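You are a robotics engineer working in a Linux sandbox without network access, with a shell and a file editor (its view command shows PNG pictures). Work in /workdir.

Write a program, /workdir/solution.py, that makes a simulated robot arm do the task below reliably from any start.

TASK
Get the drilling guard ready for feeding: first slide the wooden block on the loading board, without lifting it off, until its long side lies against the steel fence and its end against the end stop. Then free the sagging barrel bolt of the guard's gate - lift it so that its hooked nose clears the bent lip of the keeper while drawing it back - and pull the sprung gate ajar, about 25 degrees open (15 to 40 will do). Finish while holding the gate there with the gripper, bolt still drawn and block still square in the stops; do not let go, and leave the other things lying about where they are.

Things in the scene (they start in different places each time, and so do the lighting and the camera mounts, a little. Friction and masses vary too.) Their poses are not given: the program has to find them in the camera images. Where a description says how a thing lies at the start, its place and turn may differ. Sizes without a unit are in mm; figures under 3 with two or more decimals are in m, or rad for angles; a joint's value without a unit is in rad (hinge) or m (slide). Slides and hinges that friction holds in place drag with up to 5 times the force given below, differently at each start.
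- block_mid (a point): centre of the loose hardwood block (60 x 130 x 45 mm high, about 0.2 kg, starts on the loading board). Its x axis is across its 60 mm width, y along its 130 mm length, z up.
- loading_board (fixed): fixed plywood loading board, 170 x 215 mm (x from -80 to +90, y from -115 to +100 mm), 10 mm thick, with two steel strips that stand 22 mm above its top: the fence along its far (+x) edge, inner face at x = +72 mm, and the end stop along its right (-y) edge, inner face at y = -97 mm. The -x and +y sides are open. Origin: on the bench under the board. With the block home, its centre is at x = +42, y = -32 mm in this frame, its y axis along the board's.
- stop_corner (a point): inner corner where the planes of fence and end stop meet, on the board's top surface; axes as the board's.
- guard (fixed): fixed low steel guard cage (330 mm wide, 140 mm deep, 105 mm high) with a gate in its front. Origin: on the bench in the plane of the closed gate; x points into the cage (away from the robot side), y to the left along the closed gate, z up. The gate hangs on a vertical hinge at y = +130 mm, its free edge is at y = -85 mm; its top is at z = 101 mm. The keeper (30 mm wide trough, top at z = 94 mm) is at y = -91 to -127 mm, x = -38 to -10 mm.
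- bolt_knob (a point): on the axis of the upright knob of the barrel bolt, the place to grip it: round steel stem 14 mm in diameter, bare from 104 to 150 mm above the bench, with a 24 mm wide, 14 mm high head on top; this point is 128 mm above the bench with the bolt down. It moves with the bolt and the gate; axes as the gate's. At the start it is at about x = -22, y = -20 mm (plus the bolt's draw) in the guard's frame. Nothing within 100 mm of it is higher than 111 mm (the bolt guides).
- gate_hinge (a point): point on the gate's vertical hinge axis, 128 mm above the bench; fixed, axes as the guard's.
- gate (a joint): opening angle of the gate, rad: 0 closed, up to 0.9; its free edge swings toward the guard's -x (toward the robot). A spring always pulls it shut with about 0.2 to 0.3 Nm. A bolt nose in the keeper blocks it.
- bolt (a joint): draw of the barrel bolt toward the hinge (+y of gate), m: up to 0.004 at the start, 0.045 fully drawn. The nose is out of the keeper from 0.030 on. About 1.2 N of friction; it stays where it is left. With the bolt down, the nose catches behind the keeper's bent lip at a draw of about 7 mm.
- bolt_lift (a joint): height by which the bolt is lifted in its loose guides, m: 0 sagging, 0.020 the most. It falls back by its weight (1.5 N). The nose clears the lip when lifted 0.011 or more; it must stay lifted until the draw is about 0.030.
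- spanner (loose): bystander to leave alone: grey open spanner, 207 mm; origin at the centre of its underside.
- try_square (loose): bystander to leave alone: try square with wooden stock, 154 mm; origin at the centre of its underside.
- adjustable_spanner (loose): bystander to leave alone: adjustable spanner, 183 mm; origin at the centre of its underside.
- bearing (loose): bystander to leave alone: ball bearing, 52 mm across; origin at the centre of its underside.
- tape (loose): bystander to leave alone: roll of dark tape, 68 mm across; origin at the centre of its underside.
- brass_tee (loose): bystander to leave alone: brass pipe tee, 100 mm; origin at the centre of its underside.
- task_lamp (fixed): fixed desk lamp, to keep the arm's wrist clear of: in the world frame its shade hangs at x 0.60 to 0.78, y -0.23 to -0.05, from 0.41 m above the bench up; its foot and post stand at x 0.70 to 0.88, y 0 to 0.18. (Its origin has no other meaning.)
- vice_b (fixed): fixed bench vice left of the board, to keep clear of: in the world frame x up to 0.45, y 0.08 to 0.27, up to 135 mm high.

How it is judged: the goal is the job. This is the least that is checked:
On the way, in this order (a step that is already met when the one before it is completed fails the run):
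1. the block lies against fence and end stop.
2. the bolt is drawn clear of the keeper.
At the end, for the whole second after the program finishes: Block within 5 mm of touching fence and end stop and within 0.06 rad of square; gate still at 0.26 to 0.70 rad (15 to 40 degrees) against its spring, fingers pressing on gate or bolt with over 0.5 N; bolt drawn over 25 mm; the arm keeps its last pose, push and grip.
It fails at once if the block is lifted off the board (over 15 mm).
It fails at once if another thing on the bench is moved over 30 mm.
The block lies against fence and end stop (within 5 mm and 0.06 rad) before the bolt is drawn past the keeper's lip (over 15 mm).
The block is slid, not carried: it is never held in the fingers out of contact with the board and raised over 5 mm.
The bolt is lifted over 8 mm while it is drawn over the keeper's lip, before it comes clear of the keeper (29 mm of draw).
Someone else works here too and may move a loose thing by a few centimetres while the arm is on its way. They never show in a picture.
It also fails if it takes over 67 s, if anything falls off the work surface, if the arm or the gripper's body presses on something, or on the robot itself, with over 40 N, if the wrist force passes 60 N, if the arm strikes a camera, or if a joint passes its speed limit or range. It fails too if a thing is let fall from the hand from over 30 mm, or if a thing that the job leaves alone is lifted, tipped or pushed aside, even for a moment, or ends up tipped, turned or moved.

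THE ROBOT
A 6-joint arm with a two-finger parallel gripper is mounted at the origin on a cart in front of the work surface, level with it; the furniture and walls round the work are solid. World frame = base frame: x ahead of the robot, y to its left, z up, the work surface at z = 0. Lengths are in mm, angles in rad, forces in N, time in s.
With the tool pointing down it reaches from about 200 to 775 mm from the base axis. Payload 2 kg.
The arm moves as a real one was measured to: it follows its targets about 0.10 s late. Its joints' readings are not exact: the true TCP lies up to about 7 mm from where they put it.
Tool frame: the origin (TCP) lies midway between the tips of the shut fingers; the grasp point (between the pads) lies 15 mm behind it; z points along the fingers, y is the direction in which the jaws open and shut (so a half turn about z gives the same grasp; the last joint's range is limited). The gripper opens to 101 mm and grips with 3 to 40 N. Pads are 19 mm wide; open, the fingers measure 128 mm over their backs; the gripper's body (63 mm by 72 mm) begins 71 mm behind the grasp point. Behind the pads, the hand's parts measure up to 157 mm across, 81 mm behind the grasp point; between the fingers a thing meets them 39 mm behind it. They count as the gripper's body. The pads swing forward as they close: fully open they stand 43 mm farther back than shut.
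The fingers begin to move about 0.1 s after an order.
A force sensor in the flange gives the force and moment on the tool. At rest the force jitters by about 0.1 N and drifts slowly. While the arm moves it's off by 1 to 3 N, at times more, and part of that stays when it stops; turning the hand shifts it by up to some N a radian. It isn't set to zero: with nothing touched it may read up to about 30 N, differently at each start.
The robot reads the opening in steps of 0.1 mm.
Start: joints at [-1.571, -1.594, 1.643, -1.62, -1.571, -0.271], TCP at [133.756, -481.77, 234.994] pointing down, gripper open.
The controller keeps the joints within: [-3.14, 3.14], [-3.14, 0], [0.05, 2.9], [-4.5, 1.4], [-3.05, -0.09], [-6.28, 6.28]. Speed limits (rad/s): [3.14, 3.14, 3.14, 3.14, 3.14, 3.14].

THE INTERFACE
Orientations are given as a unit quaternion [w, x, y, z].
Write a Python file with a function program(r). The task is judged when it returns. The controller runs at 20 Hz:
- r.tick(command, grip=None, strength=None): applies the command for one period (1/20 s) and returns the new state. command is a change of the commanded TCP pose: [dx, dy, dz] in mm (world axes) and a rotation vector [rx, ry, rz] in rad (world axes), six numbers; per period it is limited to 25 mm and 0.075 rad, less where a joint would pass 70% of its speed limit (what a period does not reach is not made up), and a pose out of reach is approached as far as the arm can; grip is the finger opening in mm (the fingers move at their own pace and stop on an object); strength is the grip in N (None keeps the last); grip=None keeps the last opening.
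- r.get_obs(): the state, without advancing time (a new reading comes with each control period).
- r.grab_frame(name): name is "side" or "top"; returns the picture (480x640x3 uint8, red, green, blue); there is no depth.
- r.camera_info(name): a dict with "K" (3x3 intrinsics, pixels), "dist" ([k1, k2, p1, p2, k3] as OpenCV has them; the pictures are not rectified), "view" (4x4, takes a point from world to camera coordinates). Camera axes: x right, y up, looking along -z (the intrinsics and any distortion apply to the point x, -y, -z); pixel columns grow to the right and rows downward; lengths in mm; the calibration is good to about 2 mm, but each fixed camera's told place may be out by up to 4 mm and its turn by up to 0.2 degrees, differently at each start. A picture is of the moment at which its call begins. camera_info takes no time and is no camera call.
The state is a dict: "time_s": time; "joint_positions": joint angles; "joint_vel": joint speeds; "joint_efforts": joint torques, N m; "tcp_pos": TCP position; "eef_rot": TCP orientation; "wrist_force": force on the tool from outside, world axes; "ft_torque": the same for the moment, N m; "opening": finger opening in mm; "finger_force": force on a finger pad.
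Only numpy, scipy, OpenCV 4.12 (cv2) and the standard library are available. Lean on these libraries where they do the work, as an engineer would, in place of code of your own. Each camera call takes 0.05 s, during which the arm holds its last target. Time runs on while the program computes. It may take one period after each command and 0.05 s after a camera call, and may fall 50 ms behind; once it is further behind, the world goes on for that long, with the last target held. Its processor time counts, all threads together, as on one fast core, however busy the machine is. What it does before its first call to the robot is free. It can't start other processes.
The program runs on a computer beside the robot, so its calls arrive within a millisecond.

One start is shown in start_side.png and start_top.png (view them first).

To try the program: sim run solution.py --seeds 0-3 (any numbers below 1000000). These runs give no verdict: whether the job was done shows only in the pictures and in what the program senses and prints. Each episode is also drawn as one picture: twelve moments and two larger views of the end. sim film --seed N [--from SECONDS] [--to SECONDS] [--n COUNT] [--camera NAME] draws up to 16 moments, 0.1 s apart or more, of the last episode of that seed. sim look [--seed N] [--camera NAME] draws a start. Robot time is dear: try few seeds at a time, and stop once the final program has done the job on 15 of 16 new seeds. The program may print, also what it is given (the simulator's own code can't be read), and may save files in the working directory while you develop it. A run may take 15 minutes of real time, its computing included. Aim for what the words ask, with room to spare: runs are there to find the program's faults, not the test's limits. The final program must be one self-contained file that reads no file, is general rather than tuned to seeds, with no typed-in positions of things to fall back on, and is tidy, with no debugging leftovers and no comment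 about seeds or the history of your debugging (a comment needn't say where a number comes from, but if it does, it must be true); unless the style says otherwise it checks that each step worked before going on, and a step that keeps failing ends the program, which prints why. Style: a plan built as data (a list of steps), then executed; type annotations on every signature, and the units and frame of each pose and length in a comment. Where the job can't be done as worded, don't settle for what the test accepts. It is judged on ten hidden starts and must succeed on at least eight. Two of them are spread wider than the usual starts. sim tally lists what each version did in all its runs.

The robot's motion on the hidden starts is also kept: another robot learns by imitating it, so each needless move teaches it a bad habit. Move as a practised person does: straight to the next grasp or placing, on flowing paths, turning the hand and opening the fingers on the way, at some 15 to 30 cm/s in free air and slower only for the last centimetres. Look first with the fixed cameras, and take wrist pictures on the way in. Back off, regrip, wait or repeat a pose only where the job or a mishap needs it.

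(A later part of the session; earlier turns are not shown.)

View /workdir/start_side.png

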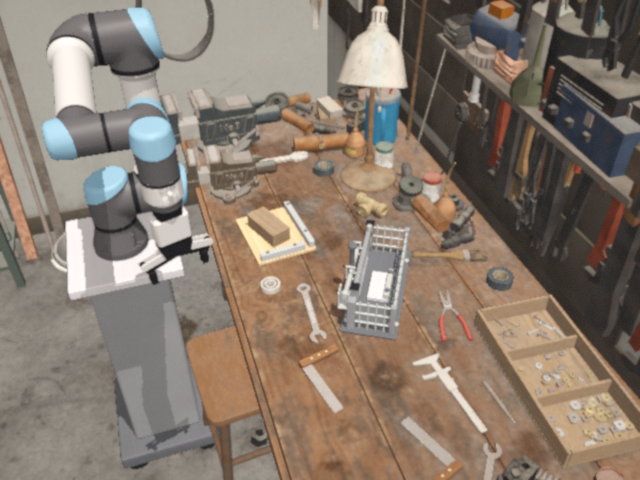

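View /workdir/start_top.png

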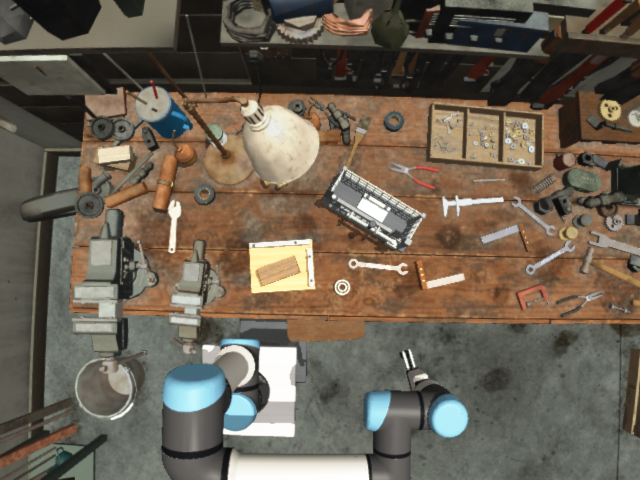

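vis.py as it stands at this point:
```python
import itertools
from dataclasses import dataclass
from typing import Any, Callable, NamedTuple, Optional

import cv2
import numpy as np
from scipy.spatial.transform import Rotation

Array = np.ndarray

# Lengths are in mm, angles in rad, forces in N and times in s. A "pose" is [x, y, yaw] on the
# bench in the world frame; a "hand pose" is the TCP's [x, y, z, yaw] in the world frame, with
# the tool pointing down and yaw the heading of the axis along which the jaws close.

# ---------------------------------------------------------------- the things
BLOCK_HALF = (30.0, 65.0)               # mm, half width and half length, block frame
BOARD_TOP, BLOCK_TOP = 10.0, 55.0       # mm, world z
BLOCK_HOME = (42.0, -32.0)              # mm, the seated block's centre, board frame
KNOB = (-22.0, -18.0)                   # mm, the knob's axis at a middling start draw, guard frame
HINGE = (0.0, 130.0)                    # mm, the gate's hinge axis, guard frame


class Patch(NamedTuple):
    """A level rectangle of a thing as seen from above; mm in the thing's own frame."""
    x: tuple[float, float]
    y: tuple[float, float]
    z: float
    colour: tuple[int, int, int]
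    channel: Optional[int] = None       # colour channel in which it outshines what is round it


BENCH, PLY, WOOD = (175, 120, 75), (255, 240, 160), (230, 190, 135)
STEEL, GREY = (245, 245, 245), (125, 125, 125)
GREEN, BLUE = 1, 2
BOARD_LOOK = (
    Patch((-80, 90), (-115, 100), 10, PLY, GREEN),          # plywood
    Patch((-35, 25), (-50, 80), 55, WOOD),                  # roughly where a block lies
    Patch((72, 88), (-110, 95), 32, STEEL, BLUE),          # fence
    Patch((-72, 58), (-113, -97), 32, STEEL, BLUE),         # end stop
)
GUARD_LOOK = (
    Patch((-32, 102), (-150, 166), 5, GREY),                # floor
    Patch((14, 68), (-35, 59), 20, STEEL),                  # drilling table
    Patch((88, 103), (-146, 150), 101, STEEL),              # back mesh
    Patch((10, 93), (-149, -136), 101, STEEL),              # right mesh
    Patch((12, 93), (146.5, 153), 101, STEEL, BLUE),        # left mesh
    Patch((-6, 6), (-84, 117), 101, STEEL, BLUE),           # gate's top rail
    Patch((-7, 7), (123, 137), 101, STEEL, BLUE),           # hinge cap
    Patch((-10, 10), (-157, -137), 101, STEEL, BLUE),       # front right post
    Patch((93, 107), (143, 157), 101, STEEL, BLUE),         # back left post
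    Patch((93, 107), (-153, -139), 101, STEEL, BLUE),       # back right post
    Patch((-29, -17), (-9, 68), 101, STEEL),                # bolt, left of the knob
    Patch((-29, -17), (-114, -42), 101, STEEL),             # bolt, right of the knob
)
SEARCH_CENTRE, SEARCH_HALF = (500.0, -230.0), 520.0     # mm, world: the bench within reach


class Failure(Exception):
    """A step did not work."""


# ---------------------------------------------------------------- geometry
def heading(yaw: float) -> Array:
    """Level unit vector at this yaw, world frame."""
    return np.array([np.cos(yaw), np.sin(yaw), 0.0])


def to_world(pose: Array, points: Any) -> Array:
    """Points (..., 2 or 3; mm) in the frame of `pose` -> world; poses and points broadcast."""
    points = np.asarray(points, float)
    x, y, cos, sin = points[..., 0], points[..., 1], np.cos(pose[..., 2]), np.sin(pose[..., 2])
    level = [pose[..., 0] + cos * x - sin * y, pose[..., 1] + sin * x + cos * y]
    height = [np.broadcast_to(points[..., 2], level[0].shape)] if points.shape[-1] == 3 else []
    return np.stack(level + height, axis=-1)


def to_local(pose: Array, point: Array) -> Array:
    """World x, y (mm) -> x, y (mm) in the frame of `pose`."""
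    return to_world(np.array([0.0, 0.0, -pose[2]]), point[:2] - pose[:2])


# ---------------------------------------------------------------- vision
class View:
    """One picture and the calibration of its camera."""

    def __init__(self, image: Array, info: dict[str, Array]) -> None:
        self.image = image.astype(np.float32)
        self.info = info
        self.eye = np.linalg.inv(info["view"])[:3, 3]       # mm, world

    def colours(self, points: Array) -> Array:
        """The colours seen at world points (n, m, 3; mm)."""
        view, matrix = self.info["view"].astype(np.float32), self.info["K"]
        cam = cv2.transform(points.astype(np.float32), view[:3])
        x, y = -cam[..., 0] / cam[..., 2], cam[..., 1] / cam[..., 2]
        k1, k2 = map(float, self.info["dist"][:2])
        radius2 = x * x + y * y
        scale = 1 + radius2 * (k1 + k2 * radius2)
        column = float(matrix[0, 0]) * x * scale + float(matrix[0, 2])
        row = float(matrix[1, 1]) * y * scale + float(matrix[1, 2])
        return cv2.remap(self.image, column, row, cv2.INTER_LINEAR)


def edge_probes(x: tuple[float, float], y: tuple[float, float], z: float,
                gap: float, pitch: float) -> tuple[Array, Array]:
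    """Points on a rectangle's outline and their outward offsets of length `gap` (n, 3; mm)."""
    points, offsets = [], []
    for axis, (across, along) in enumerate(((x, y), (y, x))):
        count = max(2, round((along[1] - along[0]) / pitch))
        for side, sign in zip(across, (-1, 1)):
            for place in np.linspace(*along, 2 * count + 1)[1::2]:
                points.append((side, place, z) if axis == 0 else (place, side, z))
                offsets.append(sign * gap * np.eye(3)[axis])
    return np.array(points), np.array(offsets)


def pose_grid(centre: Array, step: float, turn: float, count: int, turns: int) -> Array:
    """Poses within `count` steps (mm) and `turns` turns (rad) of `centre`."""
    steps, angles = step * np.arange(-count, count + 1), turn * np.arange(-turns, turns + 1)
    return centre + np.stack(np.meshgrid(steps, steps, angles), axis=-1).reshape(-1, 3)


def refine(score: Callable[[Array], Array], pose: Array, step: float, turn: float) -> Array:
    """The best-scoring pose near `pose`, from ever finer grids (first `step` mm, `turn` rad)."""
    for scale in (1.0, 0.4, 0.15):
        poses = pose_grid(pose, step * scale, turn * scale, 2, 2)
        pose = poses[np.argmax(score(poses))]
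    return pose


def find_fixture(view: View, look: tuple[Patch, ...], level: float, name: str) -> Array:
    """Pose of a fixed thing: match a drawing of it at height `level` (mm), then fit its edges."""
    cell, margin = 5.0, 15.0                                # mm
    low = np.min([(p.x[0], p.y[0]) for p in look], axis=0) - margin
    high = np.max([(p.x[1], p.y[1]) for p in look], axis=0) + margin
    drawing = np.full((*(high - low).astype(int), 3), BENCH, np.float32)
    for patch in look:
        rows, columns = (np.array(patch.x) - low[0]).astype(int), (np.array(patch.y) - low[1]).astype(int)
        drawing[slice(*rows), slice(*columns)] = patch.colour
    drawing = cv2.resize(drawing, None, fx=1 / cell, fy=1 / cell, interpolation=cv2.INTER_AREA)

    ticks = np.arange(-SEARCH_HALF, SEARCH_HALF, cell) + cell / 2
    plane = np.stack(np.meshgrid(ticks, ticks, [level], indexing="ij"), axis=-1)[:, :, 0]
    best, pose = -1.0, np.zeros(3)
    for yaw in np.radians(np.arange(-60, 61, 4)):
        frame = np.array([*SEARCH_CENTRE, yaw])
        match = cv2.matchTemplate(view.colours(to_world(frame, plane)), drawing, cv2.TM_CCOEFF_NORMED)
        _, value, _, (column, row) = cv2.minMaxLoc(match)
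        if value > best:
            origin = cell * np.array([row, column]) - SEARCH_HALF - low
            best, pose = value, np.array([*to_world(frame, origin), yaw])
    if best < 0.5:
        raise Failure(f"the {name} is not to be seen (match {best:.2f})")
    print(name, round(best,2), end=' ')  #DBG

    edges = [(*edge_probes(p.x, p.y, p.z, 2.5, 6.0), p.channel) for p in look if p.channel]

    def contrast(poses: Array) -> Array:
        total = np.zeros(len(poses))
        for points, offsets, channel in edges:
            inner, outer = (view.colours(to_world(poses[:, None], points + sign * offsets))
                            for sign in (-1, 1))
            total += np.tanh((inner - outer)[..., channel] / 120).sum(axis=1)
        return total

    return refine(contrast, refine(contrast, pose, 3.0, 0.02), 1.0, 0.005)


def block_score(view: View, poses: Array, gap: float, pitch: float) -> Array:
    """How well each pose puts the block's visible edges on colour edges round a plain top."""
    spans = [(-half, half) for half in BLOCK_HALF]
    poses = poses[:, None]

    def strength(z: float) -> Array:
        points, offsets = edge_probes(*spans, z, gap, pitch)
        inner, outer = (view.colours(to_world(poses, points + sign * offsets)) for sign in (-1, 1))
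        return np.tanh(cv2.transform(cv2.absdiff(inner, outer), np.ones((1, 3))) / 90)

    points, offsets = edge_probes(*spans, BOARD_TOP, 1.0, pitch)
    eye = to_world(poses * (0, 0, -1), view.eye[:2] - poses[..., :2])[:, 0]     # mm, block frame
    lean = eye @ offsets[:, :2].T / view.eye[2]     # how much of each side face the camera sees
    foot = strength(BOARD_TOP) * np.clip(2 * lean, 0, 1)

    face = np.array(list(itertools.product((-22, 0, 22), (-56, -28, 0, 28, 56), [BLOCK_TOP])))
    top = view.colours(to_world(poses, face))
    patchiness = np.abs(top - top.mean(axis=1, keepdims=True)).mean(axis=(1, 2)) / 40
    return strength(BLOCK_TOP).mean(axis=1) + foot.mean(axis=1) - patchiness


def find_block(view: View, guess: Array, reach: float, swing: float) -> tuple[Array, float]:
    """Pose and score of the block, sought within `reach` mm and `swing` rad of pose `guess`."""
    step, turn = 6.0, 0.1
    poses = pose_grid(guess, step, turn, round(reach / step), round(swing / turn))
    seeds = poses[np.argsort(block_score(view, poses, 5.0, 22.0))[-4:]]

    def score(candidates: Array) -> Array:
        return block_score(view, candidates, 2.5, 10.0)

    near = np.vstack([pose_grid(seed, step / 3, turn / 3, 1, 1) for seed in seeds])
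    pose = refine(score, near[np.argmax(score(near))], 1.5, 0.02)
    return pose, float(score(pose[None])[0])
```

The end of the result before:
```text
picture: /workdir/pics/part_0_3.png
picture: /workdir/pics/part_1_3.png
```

```bash
cd /workdir; cat > ctl.py <<'E'


# ---------------------------------------------------------------- the arm
PERIOD = 0.05                           # s
FAST, NEAR, WORK, CREEP = 280.0, 90.0, 60.0, 12.0       # mm/s
ACCELERATION = 600.0                    # mm/s^2
MM_PER_UNIT = np.array([1, 1, 1, 220, 300])     # path length a unit of each hand pose value counts as
UP = np.array([0.0, 0.0, 1.0, 0.0, 0.0])
TOOL_DOWN = Rotation.from_matrix([[0, -1, 0], [-1, 0, 0], [0, 0, -1]])      # jaws along world x
WRIST_HEIGHT = 340.0                    # mm, from the TCP back along the tool to the wrist housing
LAMP_LOW, LAMP_HIGH = np.array([600.0, -230.0]), np.array([780.0, -50.0])   # mm, world: the shade
LAMP_GAP = 62.0                         # mm, kept between the wrist's axis and the shade


def orientation(hand: Array) -> Rotation:
    """The tool's orientation in the world at a hand pose."""
    return Rotation.from_euler("ZX", [hand[3], -hand[4]]) * TOOL_DOWN


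def shifted(hand: Array, offset: Array) -> Array:
    """A hand pose moved by `offset` (x, y, z; mm, world)."""
    return hand + np.append(offset, (0.0, 0.0))


def curve(controls: list[Array]) -> Array:
    """Hand poses along the Bezier curve with these control poses."""
    return BPoly(np.array(controls)[:, None], [0, 1])(np.linspace(0, 1, 120))


def lamp_distance(hands: Array) -> float:
    """Least level distance (mm) from the wrist's axis to the lamp shade over these hand poses."""
    wrists = to_world(hands[:, [0, 1, 3]], np.outer(WRIST_HEIGHT * np.sin(hands[:, 4]), (0, 1)))
    return float(np.linalg.norm(wrists - np.clip(wrists, LAMP_LOW, LAMP_HIGH), axis=1).min())


def arch(start: Array, end: Array, rise: float, drop: float) -> Array:
    """A free-air path that sets off upward (`rise` mm) and arrives downward (`drop` mm).

    It bows toward the robot no more than it takes to keep the wrist off the lamp.
    """
    first, last = start + rise * UP, end + drop * UP
    wanted = min(LAMP_GAP, lamp_distance(np.array([start, end]))) - 2.0
    for bow in np.arange(0.0, 400.0, 20.0):
        path = curve([start, first, shifted((first + last) / 2, np.array([-bow, 0, 0])), last, end])
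        if lamp_distance(path) >= wanted:
            return path
    raise Failure("there is no way past the lamp")


class Arm:
    """Paced, force-watched motion on top of the 20 Hz interface."""

    def __init__(self, robot: Any) -> None:
        self.robot = robot
        self.state = robot.get_obs()
        turn = Rotation.from_quat(np.roll(self.state["eef_rot"], -1)) * TOOL_DOWN.inv()
        self.hand = np.array([*self.state["tcp_pos"], turn.as_euler("ZYX")[0], 0.0])    # commanded
        self.speed = 0.0                                    # mm/s
        self.zero = self.state["wrist_force"]               # N, world

    @property
    def force(self) -> Array:
        """Force on the tool since the last tare (N, world)."""
        return self.state["wrist_force"] - self.zero

    @property
    def opening(self) -> float:
        """Finger opening (mm)."""
        return self.state["opening"]

    def tare(self) -> None:
        self.zero = self.state["wrist_force"]

    def look(self, camera: str) -> View:
        return View(self.robot.grab_frame(camera), self.robot.camera_info(camera))

    def tick(self, hand: Array, grip: Optional[float] = None, strength: Optional[float] = None) -> None:
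        """Command a hand pose (and an opening in mm, a grip in N) for one period."""
        turn = (orientation(hand) * orientation(self.hand).inv()).as_rotvec()
        self.state = self.robot.tick([*(hand - self.hand)[:3], *turn], grip, strength)
        self.speed = float(np.linalg.norm((hand - self.hand) * MM_PER_UNIT)) / PERIOD
        self.hand = hand

    def halt(self) -> None:
        """Take the target back to where the arm is, so that it stops pushing on."""
        self.tick(np.array([*self.state["tcp_pos"], *self.hand[3:]]))
        self.speed = 0.0

    def follow(self, path: Array, speed: float, end_speed: float = 0.0,
               grip: Optional[float] = None, limit: float = np.inf) -> None:
        """Follow hand poses at up to `speed` mm/s; fail if the force passes `limit` N."""
        lengths = np.linalg.norm(np.diff(path, axis=0) * MM_PER_UNIT, axis=1)
        along = np.concatenate([[0.0], np.cumsum(lengths)])
        marks, pace = [0.0], self.speed
        while marks[-1] < along[-1] - 0.05:
            braking = ACCELERATION * PERIOD / 2
            stoppable = np.sqrt(braking**2 + end_speed**2 + 2 * ACCELERATION * (along[-1] - marks[-1]))
            pace = min(speed, pace + ACCELERATION * PERIOD, max(stoppable - braking, end_speed))
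            marks.append(marks[-1] + pace * PERIOD)
        for mark in marks[1:]:
            place = mark * along[-1] / marks[-1]
            self.tick(np.array([np.interp(place, along, values) for values in path.T]), grip)
            if np.linalg.norm(self.force) > limit:
                met = np.linalg.norm(self.force)
                self.halt()
                raise Failure(f"the hand met {met:.0f} N of resistance")

    def move(self, hand: Array, speed: float, end_speed: float = 0.0, limit: float = np.inf) -> None:
        """Go straight to a hand pose."""
        self.follow(np.array([self.hand, hand]), speed, end_speed, limit=limit)

    def push(self, direction: Array, reach: float, load: float, name: str) -> None:
        """Creep along `direction` (world) until `load` N push back, at most `reach` mm."""
        self.tare()
        for _ in range(round(reach / (CREEP * PERIOD))):
            self.tick(shifted(self.hand, CREEP * PERIOD * direction))
            if -self.force @ direction > load:
                self.halt()
                return
        raise Failure(f"the {name} was not felt")

    def fingers(self, opening: float, strength: float) -> None:
        """Move the fingers toward `opening` mm with `strength` N until they arrive or stall."""
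        seen = []
        for _ in range(40):
            self.tick(self.hand, opening, strength)
            seen.append(self.opening)
            if abs(self.opening - opening) < 3.0 or (len(seen) > 4 and np.ptp(seen[-3:]) < 0.3):
                return


# ---------------------------------------------------------------- the job
BLOCK_OPENING, KNOB_OPENING = 88.0, 56.0                # mm, on the way down
BLOCK_WIDTH, KNOB_HEAD = 60.0, 24.0                     # mm, openings when gripped
BLOCK_GRIP, KNOB_TOUCH, KNOB_GRIP = 12.0, 8.0, 30.0     # N
BLOCK_GRIP_Z = 33.0         # mm, world z of the TCP: finger tips between fence top and block top
KNOB_GRIP_Z = 144.0         # mm, world z of the TCP: pads centred on the knob's head
BLOCK_HOVER_Z, KNOB_HOVER_Z = 105.0, 190.0              # mm, world z of the TCP
STAND_OFF = (12.0, 7.0)     # mm, short of fence and end stop, where feeling for them begins
SEAT_LOAD = 5.0             # N
LIFT, DRAW = 15.5, 35.0     # mm, of the bolt
GATE_EASE = 1.5             # mm, the gate is eased off its stop so that the bolt runs freely
GATE_ANGLE = np.radians(25.0)
MIN_BLOCK_SCORE = 0.45
TRIES = 3


class Job:
    """What is known of the scene, and the steps that act on it."""

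    def __init__(self, robot: Any) -> None:
        self.arm = Arm(robot)
        self.board = self.guard = self.block = np.zeros(3)  # poses, as the top camera has them
        self.side_bias = np.zeros(3)    # the side camera's pose of a thing less the top camera's
        self.arm_bias = np.zeros(3)     # mm, world: the arm's reading of a place less the top camera's
        self.lean = 0.0                 # rad, of the hand while it holds the block
        self.hinge = np.zeros(2)        # mm, world x, y as the arm has it
        self.gripped = np.zeros(5)      # hand pose at which the knob was gripped

    def home(self) -> Array:
        """Pose of the seated block."""
        return np.array([*to_world(self.board, BLOCK_HOME), self.board[2]])

    def block_hand(self, block: Array, z: float) -> Array:
        """Hand pose over a block pose, raised from world height `z` (mm) for the leaning pads."""
        return np.array([*block[:2], z + 8.0 * np.sin(self.lean), block[2], self.lean])

    def knob_hand(self, z: float) -> Array:
        """Hand pose on the knob's axis at world height `z` (mm).

        The pads' width lies along the board's x, the direction in which the fence has shown
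        the error between camera and arm; the closing jaws take up the error across it.
        """
        place = to_world(self.guard, KNOB) + self.arm_bias[:2]
        return np.array([*place, z, self.board[2] - np.pi / 2, 0.0])

    def search_board(self, view: View) -> Array:
        """Pose of the block, sought all over the board."""
        block, score = find_block(view, np.array([*to_world(self.board, (0, 5)), self.board[2]]), 60, 0.8)
        if score < MIN_BLOCK_SCORE:
            raise Failure(f"the block is not to be seen on the board (score {score:.2f})")
        return block

    def survey(self) -> None:
        top, side = self.arm.look("top"), self.arm.look("side")
        self.board = find_fixture(top, BOARD_LOOK, 15.0, "board")
        self.guard = find_fixture(top, GUARD_LOOK, 101.0, "guard")
        self.block = self.search_board(top)
        self.side_bias = (find_block(side, self.block, 18, 0.1)[0] - self.block) * (1, 1, 0)
        for self.lean in np.radians(np.arange(0, 36, 2)):   # the least that clears the lamp
            hands = [self.block_hand(pose, BLOCK_GRIP_Z) for pose in (self.block, self.home())]
            if lamp_distance(curve(hands)) >= LAMP_GAP:
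                break

    def reach_block(self) -> None:
        arm, hover = self.arm, self.block_hand(self.block, BLOCK_HOVER_Z)
        away = np.linalg.norm((hover - arm.hand)[:2])
        path = arch(arm.hand, hover, max(0.0, min(away / 3, 235.0 - arm.hand[2])), min(away / 3, 100.0))
        arm.follow(path, FAST, NEAR, BLOCK_OPENING)

    def grip_block(self) -> None:
        """Take a last look, as the block may have been moved; go down and close across it."""
        arm = self.arm
        seen, score = find_block(arm.look("side"), self.block + self.side_bias, 54, 0.5)
        seen -= self.side_bias
        moved = np.linalg.norm((seen - self.block) * (1, 1, 65)) > 5.0
        if moved and score > MIN_BLOCK_SCORE:
            self.block = seen
        grasp = self.block_hand(self.block, BLOCK_GRIP_Z)
        arm.tare()
        arm.follow(curve([arm.hand, grasp + 55 * UP, grasp + 35 * UP, grasp]), NEAR * 1.3, limit=15.0)
        arm.fingers(BLOCK_WIDTH - 15, BLOCK_GRIP)
        if abs(arm.opening - BLOCK_WIDTH) > 5.0:
            raise Failure(f"the fingers closed to {arm.opening:.0f} mm, not on the block")

    def slide_block(self) -> None:
        """Slide and turn the block to just short of the stops, then feel for each in turn."""
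        arm, home = self.arm, self.home()
        inward, along = heading(home[2]), heading(home[2] + np.pi / 2)
        seated = self.block_hand(home, BLOCK_GRIP_Z)
        arm.tare()
        arm.move(shifted(seated, STAND_OFF[1] * along - STAND_OFF[0] * inward), WORK, CREEP, 25.0)
        arm.push(inward, 30.0, SEAT_LOAD, "fence")
        self.arm_bias = (arm.hand - seated)[:3] @ inward * inward
        arm.push(-along, 60.0, SEAT_LOAD, "end stop")

    def reach_knob(self) -> None:
        arm = self.arm
        arm.fingers(BLOCK_WIDTH + 18, BLOCK_GRIP)
        arm.follow(arch(arm.hand, self.knob_hand(KNOB_HOVER_Z), 190.0, 50.0), FAST, WORK)

    def check_block(self) -> None:
        self.block, score = find_block(self.arm.look("top"), self.home(), 12, 0.1)
        gaps = to_local(self.home(), self.block)
        skew = self.block[2] - self.board[2]
        if score < MIN_BLOCK_SCORE or gaps[0] < -4.5 or gaps[1] > 4.5 or abs(skew) > 0.055:
            raise Failure("the block is not square in the stops")

    def grip_knob(self) -> None:
        """Close lightly, centre the hand on the knob if one finger got there first, squeeze."""
        arm = self.arm
        arm.tare()
        arm.follow(np.array([arm.hand, self.knob_hand(KNOB_GRIP_Z)]), NEAR, grip=KNOB_OPENING, limit=12.0)
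        arm.fingers(0.0, KNOB_TOUCH)
        jaws, slack = heading(arm.hand[3]), (arm.opening - KNOB_HEAD) / 2
        if slack > 0.5:
            arm.move(shifted(arm.hand, np.sign(arm.force @ jaws) * slack * jaws), 30.0)
            arm.fingers(0.0, KNOB_TOUCH)
        self.gripped = arm.hand
        self.check_knob()
        arm.tick(arm.hand, 0.0, KNOB_GRIP)

    def check_knob(self) -> None:
        if abs(self.arm.opening - KNOB_HEAD) > 2.0:
            raise Failure(f"the fingers stand at {self.arm.opening:.1f} mm, not on the knob")

    def draw_bolt(self) -> None:
        arm = self.arm
        inward, along = heading(self.guard[2]), heading(self.guard[2] + np.pi / 2)
        lifted = shifted(self.gripped, -GATE_EASE * inward) + LIFT * UP
        arm.move(lifted, WORK, limit=25.0)
        arm.move(shifted(lifted, DRAW * along), WORK, 20.0, limit=25.0)
        self.check_knob()

    def open_gate(self) -> None:
        arm = self.arm
        hinge = self.gripped[:2] + to_world(self.guard, HINGE) - to_world(self.guard, KNOB)
        turns = np.linspace(0.0, -GATE_ANGLE, 30)
        path = np.tile(arm.hand, (len(turns), 1))
        path[:, :2] = to_world(np.array([[*hinge, turn] for turn in turns]), arm.hand[:2] - hinge)
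        path[:, 3] += turns
        arm.follow(path, 2 * WORK, limit=25.0)
        for _ in range(4):
            arm.tick(arm.hand)
        self.check_knob()


def program(r: Any) -> None:
    job = Job(r)
    for f in (job.survey, job.reach_block, job.grip_block, job.slide_block, job.reach_knob, job.check_block, job.grip_knob, job.draw_bolt, job.open_gate):
        f()
E
cat > dbg.py <<'E'

# ---- development wrapper
import pickle as _pk
_prog=program; _L={'t':[],'f':[],'m':[]}
np.set_printoptions(precision=2,suppress=True,linewidth=200)
_t0=Arm.tick
def _tick(s,h,grip=None,strength=None):
    _t0(s,h,grip,strength); o=s.state
    _L['t'].append([o['time_s'],*h,*o['tcp_pos'],*o['wrist_force'],o['opening'],o['finger_force'],*o['ft_torque'],*s.force])
Arm.tick=_tick
_l0=Arm.look
def _look(s,c):
    v=_l0(s,c); _L['f'].append((c,s.state['time_s'],v.image.astype(np.uint8),v.info)); return v
Arm.look=_look
_fb=find_block
def find_block(v,g,a,b):
    p,s=_fb(v,g,a,b); _L.setdefault('b',[]).append((len(_L['f'])-1,g,p.copy(),s)); print('   blk',p-g,round(s,2)); return p,s
def _wrap(n):
    f=getattr(Job,n)
    def g(s):
        i=len(_L['t'])
        try: f(s)
        finally:
            A=np.array(_L['t'][i:]); _L['m'].append((n,i,len(_L['t'])))
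            x=''
            if n=='survey': x=f'board {s.board} guard {s.guard} blk {to_local(s.board,s.block)} lean {np.degrees(s.lean):.0f}'
            if n=='slide_block': x=f'bias {s.arm_bias} rel {to_local(s.home(),s.arm.hand)}'
            if n=='grip_knob': x=f'off {to_local(np.array([*s.knob_hand(0)[:2],s.board[2]]),s.arm.hand)}'
            if len(A) and not n.startswith(('reach','check')): x+=f' F {s.arm.force} Fmax {np.abs(A[:,17:20]).max(0)} op {s.arm.opening:.1f}'
            print(f"{n} t={s.arm.state['time_s']:.1f}",x)
    setattr(Job,n,g)
for _n in ('survey','reach_block','grip_block','slide_block','reach_knob','grip_knob','draw_bolt','open_gate'): _wrap(_n)
def program(r):
    try: _prog(r)
    finally:
        k=int(_L['f'][0][2].sum()); _pk.dump(_L,open(f'd/run_{k}.pkl','wb')); print('log',k)
E
sed -i 's/^from scipy.spatial/from scipy.interpolate import BPoly\nfrom scipy.spatial/; /#DBG/d' vis.py
cat vis.py ctl.py dbg.py > dev.py; sim run dev.py --seeds 2
```

```text
seed 2: stopped at 12.59 s: the program stopped with an error, or used up its computing time (12.59 s, 0.49 s of it while the program computed)
  peaks (forces smoothed over 0.04 s; joint_speed as a share of its limit): {'wrist_N': 23.82, 'joint_speed': 0.33}
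  printed:
    Traceback (most recent call last):
      File "/workdir/dev.py", line 516, in program
        try: _prog(r)
             ~~~~~^^^
      File "/workdir/dev.py", line 482, in program
        f()
        ~^^
      File "/workdir/dev.py", line 504, in g
        try: f(s)
             ~^^^
      File "/workdir/dev.py", line 464, in draw_bolt
        self.check_knob()
        ~~~~~~~~~~~~~~~^^
      File "/workdir/dev.py", line 456, in check_knob
        raise Failure(f"the fingers stand at {self.arm.opening:.1f} mm, not on the knob")
    program.Failure: the fingers stand at 21.9 mm, not on the knob
       blk [-2.6  -0.6  -0.26] 0.74
       blk [-1.62  8.45  0.  ] 1.05
    survey t=0.0 board [447.15 -41.76  -0.2 ] guard [ 439.02 -431.97   -0.59] blk [-2.42  3.88] lean 0
    reach_block t=3.1 
       blk [2.   1.77 0.02] 0.87
    grip_block t=4.3  F [-0.96 -0.78  4.13] Fmax [1.95 1.6  6.14] op 59.7
    slide_block t=7.6 bias [ 0.4  -0.08  0.  ] rel [ 0.2  -1.56] F [ 14.77   7.42 -12.81] Fmax [14.77  7.42 15.27] op 59.7
    reach_knob t=10.4 
       blk [-1.77 -0.6   0.01] 0.78
    grip_knob t=11.6 off [0. 0.] F [ 0.9  -0.79  4.42] Fmax [1.41 4.09 4.42] op 21.9
    draw_bolt t=12.6  F [ 2.52 -3.56 -2.37] Fmax [3.01 4.09 2.68] op 21.9
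    log 104399778
seed 2 drawn, picture: /workdir/pics/film_20_2.png
1 run
```

```bash
cd /workdir; cat > show.py <<'E'
import pickle,sys,numpy as np
np.set_printoptions(precision=1,suppress=True,linewidth=220)
L=pickle.load(open(f'd/run_{sys.argv[1]}.pkl','rb'));A=np.array(L['t'])
for n,i,j in L['m']:
    if n in sys.argv[2:]:
        print(n)
        for a in A[i:j]: print(f'{a[0]:.2f}',a[1:4],a[6:9],'F',a[17:20],a[12:14],a[14:17]*100)
E
python3 show.py 104399778 grip_block slide_block grip_knob draw_bolt
```

View /workdir/pics/film_20_2.png

```text
grip_block
3.19 [445.6 -37.5  99.2] [445.2 -37.5 106.2] F [-0.9 -0.9  1.1] [88.  0.] [  0.7 -11.5   3.4]
3.24 [445.6 -37.5  93.3] [445.6 -37.5 102.7] F [-0.4 -1.6  1.2] [88.  0.] [ -2.5 -14.5   2.9]
3.29 [445.6 -37.5  87.5] [445.7 -37.5  97.8] F [-0.2 -1.3  0.7] [88.  0.] [ -3.3 -12.7   4.4]
3.34 [445.6 -37.5  81.6] [445.7 -37.5  92.3] F [ 0.3 -1.4  1.5] [88.  0.] [ -3.4 -13.1   4.9]
3.39 [445.6 -37.5  75.8] [445.7 -37.5  86.5] F [-0.5 -1.2  1.2] [88.  0.] [ -5.  -12.9   4. ]
3.44 [445.6 -37.5  70. ] [445.7 -37.5  80.7] F [-0.8 -0.7  1.3] [88.  0.] [ -4.7 -11.9   4.2]
3.49 [445.6 -37.5  64.1] [445.6 -37.5  74.9] F [-1.1 -1.1  0.7] [88.  0.] [ -3.1 -13.2   6.6]
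3.54 [445.6 -37.5  58.3] [445.6 -37.5  69. ] F [ 0.3 -0.5  0.9] [88.  0.] [ -3.2 -12.7   4.6]
3.59 [445.6 -37.5  52.4] [445.6 -37.5  63.2] F [-0.3 -1.4  0.9] [88.  0.] [ -3.5 -12.4   4.1]
3.64 [445.6 -37.5  46.6] [445.6 -37.5  57.4] F [-0.8 -1.5  1.3] [88.  0.] [ -2.8 -12.9   4.2]
3.69 [445.6 -37.5  41. ] [445.6 -37.5  51.5] F [-0.7 -1.2  1.2] [88.  0.] [ -4.1 -12.2   3.7]
3.74 [445.6 -37.5  36.8] [445.6 -37.5  45.8] F [-0.5 -1.4  0.3] [88.  0.] [ -4.1 -14.9   2.7]
3.79 [445.6 -37.5  34.2] [445.5 -37.5  40.8] F [-0.9 -0.8  0.3] [88.  0.] [ -2.5 -13.2   4.8]
3.84 [445.6 -37.5  33. ] [445.4 -37.4  37.1] F [-1.  -0.6  0.6] [88.  0.] [ -3.  -11.7   4. ]
3.89 [445.6 -37.5  33. ] [445.4 -37.4  34.6] F [-0.5 -0.7  0.2] [88.  0.] [ -4.1 -14.    4.7]
3.94 [445.6 -37.5  33. ] [445.4 -37.4  33.6] F [-0.  -0.5  0.6] [88.  0.] [ -2.7 -11.9   3.4]
3.99 [445.6 -37.5  33. ] [445.4 -37.4  33.2] F [-0.4 -1.   0.2] [83.2  0. ] [ -3.1 -12.5   5.6]
4.04 [445.6 -37.5  33. ] [445.5 -37.5  33. ] F [-0.5 -1.1  0.5] [77.  0.] [ -2.6 -13.2   4.3]
4.09 [445.6 -37.5  33. ] [445.5 -37.5  33. ] F [-0.3 -1.1  0.7] [70.3  0. ] [ -3.1 -17.6   4.6]
4.14 [445.6 -37.5  33. ] [445.6 -37.5  33. ] F [-0.5 -1.2  0.5] [64.  0.] [ -3.2 -15.3   4. ]
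4.19 [445.6 -37.5  33. ] [445.7 -37.5  33.2] F [-2.  -0.6  6.1] [59.7 11.6] [ 0.9 26.   2.3]
4.24 [445.6 -37.5  33. ] [445.7 -37.6  33.2] F [-1.1 -1.1  4.2] [59.7 11.7] [0.7 2.3 3.8]
4.29 [445.6 -37.5  33. ] [445.8 -37.6  33.2] F [-1.  -0.8  4.1] [59.7 11.7] [0.2 4.4 3.3]
slide_block
4.34 [446.1 -38.2  33. ] [445.8 -37.6  33.2] F [-0.7  0.6  1.2] [59.7 11.9] [21.3 29.2 -2.5]
4.39 [447.2 -39.7  33. ] [446.  -37.9  33.2] F [-1.5  1.5  1.8] [59.7 11.9] [52.5 35.6  1.1]
4.44 [448.3 -41.1  33. ] [446.7 -38.7  33.2] F [-0.9  2.   1.1] [59.7 11.9] [56.4 28.5 -0.6]
4.49 [449.4 -42.6  33. ] [447.6 -39.9  33.2] F [-1.2  2.6  1.5] [59.7 11.9] [55.3 26.8  1.1]
4.54 [450.4 -44.   33. ] [448.6 -41.3  33.2] F [-1.2  1.5  1.7] [59.7 11.9] [58.  29.4  0.5]
4.59 [451.5 -45.5  33. ] [449.7 -42.7  33.2] F [-1.   2.   1.6] [59.7 11.9] [60.4 33.1 -0.7]
4.64 [452.6 -46.9  33. ] [450.8 -44.1  33.2] F [-0.8  1.9  2.5] [59.7 11.9] [62.3 34.9 -0.7]
4.69 [453.7 -48.4  33. ] [451.8 -45.6  33.2] F [-0.8  1.9  2.8] [59.7 11.9] [65.6 37.1  0.4]
4.74 [454.8 -49.9  33. ] [452.9 -47.   33.2] F [-0.8  2.1  2.3] [59.7 11.9] [66.3 40.   0.5]
4.79 [455.8 -51.3  33. ] [454.  -48.5  33.2] F [-0.6  2.7  2.3] [59.7 11.9] [69.9 41.7 -0.3]
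4.84 [456.9 -52.8  33. ] [455.1 -49.9  33.2] F [-0.8  3.1  2.4] [59.7 11.9] [71.5 45.  -0.5]
4.89 [458.  -54.2  33. ] [456.2 -51.4  33.2] F [-0.9  1.8  2.6] [59.7 11.9] [74.  46.2 -0.3]
4.94 [459.1 -55.7  33. ] [457.3 -52.8  33.3] F [-0.9  2.2  2.8] [59.7 11.9] [76.8 49.7  0.3]
4.99 [460.2 -57.1  33. ] [458.3 -54.3  33.3] F [-1.5  2.5  2.2] [59.7 11.9] [75.8 53.7 -0.8]
5.04 [461.3 -58.6  33. ] [459.4 -55.8  33.3] F [-1.9  2.5  2.6] [59.7 11.9] [78.  53.4 -1.6]
5.09 [462.3 -60.1  33. ] [460.5 -57.2  33.3] F [-0.8  2.4  2.5] [59.7 11.9] [80.1 57.4 -1.9]
5.14 [463.4 -61.5  33. ] [461.6 -58.7  33.3] F [-1.3  2.2  3.6] [59.7 11.9] [81.6 59.8 -2.3]
5.19 [464.5 -63.   33. ] [462.7 -60.1  33.3] F [-0.7  2.6  2.9] [59.7 11.9] [82.6 61.8 -2.7]
5.24 [465.6 -64.4  33. ] [463.7 -61.6  33.3] F [-1.1  2.9  3.1] [59.7 11.9] [82.8 66.2 -2.2]
5.29 [466.7 -65.9  33. ] [464.8 -63.   33.3] F [-1.2  3.3  3.4] [59.7 11.9] [82.2 67.7 -3.5]
5.34 [467.8 -67.3  33. ] [465.9 -64.5  33.3] F [-1.3  2.8  3.8] [59.7 11.9] [85.6 68.  -3.6]
5.39 [468.8 -68.8  33. ] [467.  -66.   33.3] F [-1.4  3.3  3.6] [59.7 11.9] [85.3 67.9 -3.3]
5.44 [469.9 -70.3  33. ] [468.1 -67.4  33.3] F [-1.4  3.3  4.3] [59.7 11.9] [87.3 68.8 -4.7]
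5.49 [471.  -71.7  33. ] [469.1 -68.9  33.3] F [-1.3  3.2  4.1] [59.7 11.9] [86.7 73.9 -5. ]
5.54 [471.5 -72.3  33. ] [470.2 -70.3  33.3] F [-1.7  2.7  4.4] [59.7 11.9] [83.1 71.4 -6.2]
5.59 [472.  -72.5  33. ] [471.  -71.4  33.3] F [0.2 0.4 0. ] [59.7 12. ] [80.5 77.5 -5.3]
5.64 [472.6 -72.6  33. ] [471.6 -72.   33.3] F [0.  0.2 1. ] [59.7 12. ] [ 77.6 101.9  -1.8]
5.69 [473.2 -72.7  33. ] [472.2 -72.3  33.3] F [-0.5 -0.5  1. ] [59.7 12. ] [ 59.7 121.4  -0.7]
5.74 [473.8 -72.8  33. ] [472.7 -72.5  33.3] F [-0.6 -1.   1.1] [59.7 12. ] [ 49.4 124.8   1.8]
5.79 [474.4 -72.9  33. ] [473.3 -72.7  33.3] F [-1.  -1.2  0.7] [59.7 12. ] [ 38.9 128.5   1.5]
5.84 [475.  -73.1  33. ] [473.9 -72.9  33.3] F [-1.  -1.6  1.1] [59.7 12. ] [ 34.3 131.4   2.2]
5.89 [475.6 -73.2  33. ] [474.5 -73.   33.3] F [-1.1 -1.9  1.2] [59.7 12. ] [ 30.3 130.6   3.2]
5.94 [476.2 -73.3  33. ] [475.1 -73.2  33.3] F [-1.5 -1.5  0.9] [59.7 12. ] [ 28.2 132.7   3.5]
5.99 [476.7 -73.4  33. ] [475.7 -73.3  33.3] F [-1.3 -1.7  1. ] [59.7 12. ] [ 27.4 131.8   5.1]
6.04 [477.3 -73.6  33. ] [476.2 -73.4  33.3] F [-0.9 -1.4  0.8] [59.7 12. ] [ 26.2 131.8   2.2]
6.09 [477.9 -73.7  33. ] [476.8 -73.6  33.3] F [-1.5 -1.5  0.8] [59.7 12. ] [ 25.8 134.2   3.9]
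6.14 [478.5 -73.8  33. ] [477.4 -73.7  33.3] F [-1.4 -1.8  0.8] [59.7 12. ] [ 26.2 133.6   4. ]
6.19 [479.1 -73.9  33. ] [478.  -73.8  33.3] F [-1.4 -1.7  1.1] [59.7 12. ] [ 26.8 133.    4.7]
6.24 [479.7 -74.   33. ] [478.6 -73.9  33.3] F [-1.2 -2.   0.9] [59.7 12. ] [ 25.2 135.8   3.1]
6.29 [480.3 -74.2  33. ] [479.2 -74.1  33.3] F [-1.2 -2.   1.1] [59.7 12. ] [ 26.1 134.3   2.5]
6.34 [480.9 -74.3  33. ] [479.8 -74.2  33.3] F [-1.1 -1.9  0.9] [59.7 12. ] [ 26.8 136.    2.9]
6.39 [481.4 -74.4  33. ] [480.4 -74.3  33.3] F [-1.2 -2.   0.6] [59.7 12. ] [ 26.7 134.7   4.5]
6.44 [482.  -74.5  33. ] [480.9 -74.4  33.3] F [-1.3 -1.7  1.3] [59.7 12. ] [ 27.7 136.5   3.2]
6.49 [482.6 -74.6  33. ] [481.5 -74.5  33.3] F [-1.4 -2.   1.3] [59.7 12. ] [ 26.7 134.9   4.7]
6.54 [483.2 -74.8  33. ] [482.1 -74.7  33.3] F [-0.9 -2.1  1.1] [59.7 12. ] [ 27.  135.6   3.1]
6.59 [483.8 -74.9  33. ] [482.7 -74.8  33.3] F [-1.4 -1.8  1.1] [59.7 12. ] [ 27.5 135.2   2.8]
6.64 [484.4 -75.   33. ] [483.3 -74.9  33.3] F [-1.5 -1.8  1.1] [59.7 12. ] [ 25.9 137.5   2.9]
6.69 [485.  -75.1  33. ] [483.6 -75.   33.3] F [-10.5   0.1  10.4] [59.7 13.2] [ 94.9 419.9  15.8]
6.74 [483.6 -75.   33.3] [483.6 -75.   33.3] F [-13.4   0.9  12.6] [59.7 13.7] [118.7 515.3   9.8]
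6.79 [483.5 -75.6  33.3] [483.5 -75.1  33.4] F [  8.2  -1.4 -11.7] [59.7 12.2] [ 58.  247.7   8.1]
6.84 [483.3 -76.2  33.3] [483.4 -75.1  33.4] F [ 12.3   0.5 -14.6] [59.7 11.7] [122.1 125.9   3.9]
6.89 [483.2 -76.7  33.3] [483.3 -75.4  33.4] F [ 13.7   0.3 -14.9] [59.7 11.6] [119.3 101.2   1.1]
6.94 [483.1 -77.3  33.3] [483.2 -75.9  33.4] F [ 13.4   0.4 -15.3] [59.7 11.6] [113.2  91.9   1.4]
6.99 [483.  -77.9  33.3] [483.1 -76.5  33.4] F [ 13.3  -0.1 -14.9] [59.7 11.6] [111.   92.1   2. ]
7.04 [482.8 -78.5  33.3] [483.  -77.1  33.4] F [ 13.4  -0.1 -15.2] [59.7 11.6] [114.   93.9  -0.1]
7.09 [482.7 -79.1  33.3] [482.8 -77.7  33.4] F [ 13.3   0.1 -15.3] [59.7 11.6] [115.7  95.    0.9]
7.14 [482.6 -79.7  33.3] [482.7 -78.2  33.4] F [ 14.    0.4 -14.8] [59.7 11.6] [115.3  95.5   0.6]
7.19 [482.5 -80.3  33.3] [482.6 -78.8  33.4] F [ 13.6   0.3 -14.8] [59.7 11.6] [116.8  94.8   1.2]
7.24 [482.4 -80.9  33.3] [482.5 -79.4  33.4] F [ 13.2   0.1 -14.7] [59.7 11.6] [116.9  97.6  -0.6]
7.29 [482.2 -81.4  33.3] [482.3 -80.   33.4] F [ 12.9   0.2 -14.7] [59.7 11.7] [118.3  99.4   0.3]
7.34 [482.1 -82.   33.3] [482.2 -80.6  33.4] F [ 12.5   0.6 -15.2] [59.7 11.7] [120.  100.2  -0.2]
7.39 [482.  -82.6  33.3] [482.1 -81.2  33.4] F [ 13.    0.7 -14.9] [59.7 11.7] [118.2 101.3  -0.1]
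7.44 [481.9 -83.2  33.3] [482.  -81.7  33.4] F [ 13.3   0.3 -14.7] [59.7 11.7] [120.3 101.7   0.5]
7.49 [481.7 -83.8  33.3] [481.8 -82.3  33.4] F [ 13.2   0.6 -14.6] [59.7 11.7] [120.5 102.9   0.3]
7.54 [481.6 -84.4  33.3] [481.7 -82.9  33.4] F [ 13.1   0.5 -15. ] [59.7 11.7] [122.1 104.8   2.1]
7.59 [481.5 -85.   33.3] [481.7 -83.2  33.4] F [ 13.7   5.9 -12.6] [59.7 11.8] [290.8  85.2  -8.1]
7.64 [481.7 -83.2  33.4] [481.6 -83.2  33.4] F [ 14.8   7.4 -12.8] [59.7 11.8] [343.2  68.  -11. ]
grip_knob
10.49 [ 411.1 -434.7  185.5] [ 411.1 -434.3  190.8] F [-0.  -0.1 -0.3] [77.9  0. ] [-12.1   1.    3.1]
10.54 [ 411.1 -434.7  181. ] [ 411.1 -434.7  188.2] F [0.6 0.4 0.2] [77.9  0. ] [-12.5  -1.7   2.9]
10.59 [ 411.1 -434.7  176.5] [ 411.2 -434.8  184.5] F [ 0.6  0.2 -0.1] [73.  0.] [-11.1   0.2   2.7]
10.64 [ 411.1 -434.7  172.1] [ 411.1 -434.8  180.2] F [ 1.   0.5 -0.8] [66.6  0. ] [-10.5  -0.9   3.8]
10.69 [ 411.1 -434.7  167.6] [ 411.1 -434.8  175.8] F [ 1.4  1.  -0. ] [60.3  0. ] [-9.4  0.1  4. ]
10.74 [ 411.1 -434.7  163.1] [ 411.1 -434.8  171.3] F [ 0.7  0.5 -0.4] [56.1  0. ] [-7.3 -1.   3.9]
10.79 [ 411.1 -434.7  158.6] [ 411.1 -434.8  166.9] F [ 0.3  0.  -0. ] [56.  0.] [-10.5  -0.7   2.9]
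10.84 [ 411.1 -434.7  154.1] [ 411.1 -434.8  162.4] F [ 0.2 -0.3 -0.2] [56.  0.] [-8.1  0.   2.3]
10.89 [ 411.1 -434.7  149.6] [ 411.1 -434.8  157.9] F [0.5 0.1 0.9] [56.  0.] [-8.7 -0.2  3.2]
10.94 [ 411.1 -434.7  146.3] [ 411.1 -434.8  153.5] F [ 0.4  0.1 -0.1] [56.  0.] [-9.9  0.5  3.7]
10.99 [ 411.1 -434.7  144.4] [ 411.1 -434.7  149.5] F [ 1.1  0.1 -0.6] [56.  0.] [-10.3   0.3   3.5]
11.04 [ 411.1 -434.7  144. ] [ 411.  -434.6  146.5] F [ 0.6  0.6 -0.5] [56.  0.] [-8.8  0.2  2.3]
11.09 [ 411.1 -434.7  144. ] [ 411.1 -434.6  144.9] F [ 0.4  0.5 -0.3] [56.  0.] [-9.2 -0.7  4.1]
11.14 [ 411.1 -434.7  144. ] [ 411.1 -434.6  144.3] F [ 0.6  0.4 -0.4] [56.  0.] [-8.1 -1.6  2.3]
11.19 [ 411.1 -434.7  144. ] [ 411.1 -434.7  144.1] F [ 0.7  0.2 -0.1] [51.  0.] [-10.9  -1.    2.7]
11.24 [ 411.1 -434.7  144. ] [ 411.1 -434.7  144. ] F [0.5 0.3 0. ] [44.7  0. ] [-10.8   0.6   2.3]
11.29 [ 411.1 -434.7  144. ] [ 411.1 -434.7  144. ] F [0.6 0.5 0.1] [38.3  0. ] [-9.5 -0.3  4.7]
11.34 [ 411.1 -434.7  144. ] [ 411.1 -434.8  144. ] F [-0.8 -4.1  1.7] [32.   1.4] [-142.1   25.5    5.5]
11.39 [ 411.1 -434.7  144. ] [ 411.1 -435.1  144.2] F [ 0.2 -1.7  1.7] [25.7  1. ] [-76.1   0.1   4.3]
11.44 [ 411.1 -434.7  144. ] [ 411.3 -435.1  144.4] F [ 0.9 -1.3  2. ] [23.1 10.2] [-55.5 -16.5   5.5]
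11.49 [ 411.1 -434.7  144. ] [ 411.2 -435.1  144.4] F [ 0.5 -1.   2.7] [23.1 10.3] [-55.5 -11.5   4. ]
11.54 [ 411.1 -434.7  144. ] [ 411.2 -435.1  144.4] F [ 0.8 -1.   2.9] [23.1 10.3] [-55.6 -10.8   3.9]
11.59 [ 411.1 -434.7  144. ] [ 411.3 -435.2  144.6] F [ 0.9 -0.8  4.4] [21.9 33.3] [-47.9 -14.4   6.8]
draw_bolt
11.64 [ 411.  -434.6  145.5] [ 411.3 -435.1  144.7] F [ 1.  -0.3  2.7] [21.9 33.1] [-50.5 -18.2   5.6]
11.69 [ 410.8 -434.5  148.4] [ 411.1 -434.9  145. ] F [ 0.8 -1.8 -2.7] [21.9 32.6] [-72.5 -12.6   0.6]
11.74 [ 410.5 -434.3  151.4] [ 410.8 -434.6  146.5] F [ 1.3 -1.  -2.2] [21.9 32.6] [-71.6 -23.1  -4.5]
11.79 [ 410.3 -434.2  154.4] [ 410.7 -434.5  149. ] F [ 1.9 -1.1 -1.7] [21.9 32.6] [-65.2 -38.7  -7.3]
11.84 [ 410.1 -434.   157.3] [ 410.5 -434.4  151.9] F [ 2.4 -1.4 -2.4] [21.9 32.7] [-62.  -49.2  -8.7]
11.89 [ 409.9 -433.9  159.2] [ 410.4 -434.3  154.8] F [ 2.4 -1.3 -2.1] [21.9 32.7] [-57.1 -59.1 -11.8]
11.94 [ 409.9 -433.9  159.5] [ 410.3 -434.2  157.2] F [ 3.  -1.1 -1.3] [21.9 32.7] [-50.7 -69.  -13.3]
11.99 [ 410.9 -432.4  159.5] [ 410.3 -434.   158.7] F [ 2.  -1.8 -1.3] [21.9 32.7] [-75.7 -51.3 -14. ]
12.04 [ 412.5 -429.9  159.5] [ 410.5 -433.4  159.3] F [ 1.2 -3.2 -2. ] [21.9 32.7] [-109.   -25.3  -14.4]
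12.09 [ 414.2 -427.5  159.5] [ 411.5 -431.9  159.5] F [ 1.2 -2.7 -2. ] [21.9 32.7] [-106.6  -30.5  -16.1]
12.14 [ 415.8 -425.   159.5] [ 412.9 -429.7  159.5] F [ 1.6 -2.5 -2.4] [21.9 32.7] [-106.7  -34.7  -16.7]
12.19 [ 417.5 -422.6  159.5] [ 414.5 -427.4  159.5] F [ 1.9 -2.9 -1.6] [21.9 32.7] [-106.4  -40.7  -16.7]
12.24 [ 419.1 -420.1  159.5] [ 416.2 -425.   159.5] F [ 2.3 -3.1 -2.4] [21.9 32.7] [-109.2  -44.3  -18.2]
12.29 [ 420.8 -417.6  159.5] [ 417.8 -422.5  159.6] F [ 2.1 -3.2 -2.2] [21.9 32.7] [-110.4  -46.6  -20. ]
12.34 [ 422.4 -415.2  159.5] [ 419.5 -420.1  159.6] F [ 2.2 -3.1 -1.8] [21.9 32.7] [-113.   -48.5  -20.3]
12.39 [ 424.1 -412.7  159.5] [ 421.1 -417.6  159.6] F [ 2.  -3.  -1.7] [21.9 32.7] [-114.2  -51.9  -20.8]
12.44 [ 425.7 -410.3  159.5] [ 422.8 -415.2  159.6] F [ 2.7 -3.2 -1.9] [21.9 32.8] [-117.4  -56.4  -21.7]
12.49 [ 427.4 -407.8  159.5] [ 424.5 -412.7  159.6] F [ 2.6 -4.1 -2.2] [21.9 32.8] [-120.1  -59.6  -22.8]
12.54 [ 428.8 -405.7  159.5] [ 426.1 -410.3  159.6] F [ 2.3 -3.3 -2. ] [21.9 32.8] [-119.8  -63.4  -22.1]
12.59 [ 429.4 -404.8  159.5] [ 427.6 -408.1  159.6] F [ 2.5 -3.6 -2.4] [21.9 32.8] [-115.5  -70.4  -22.9]
```

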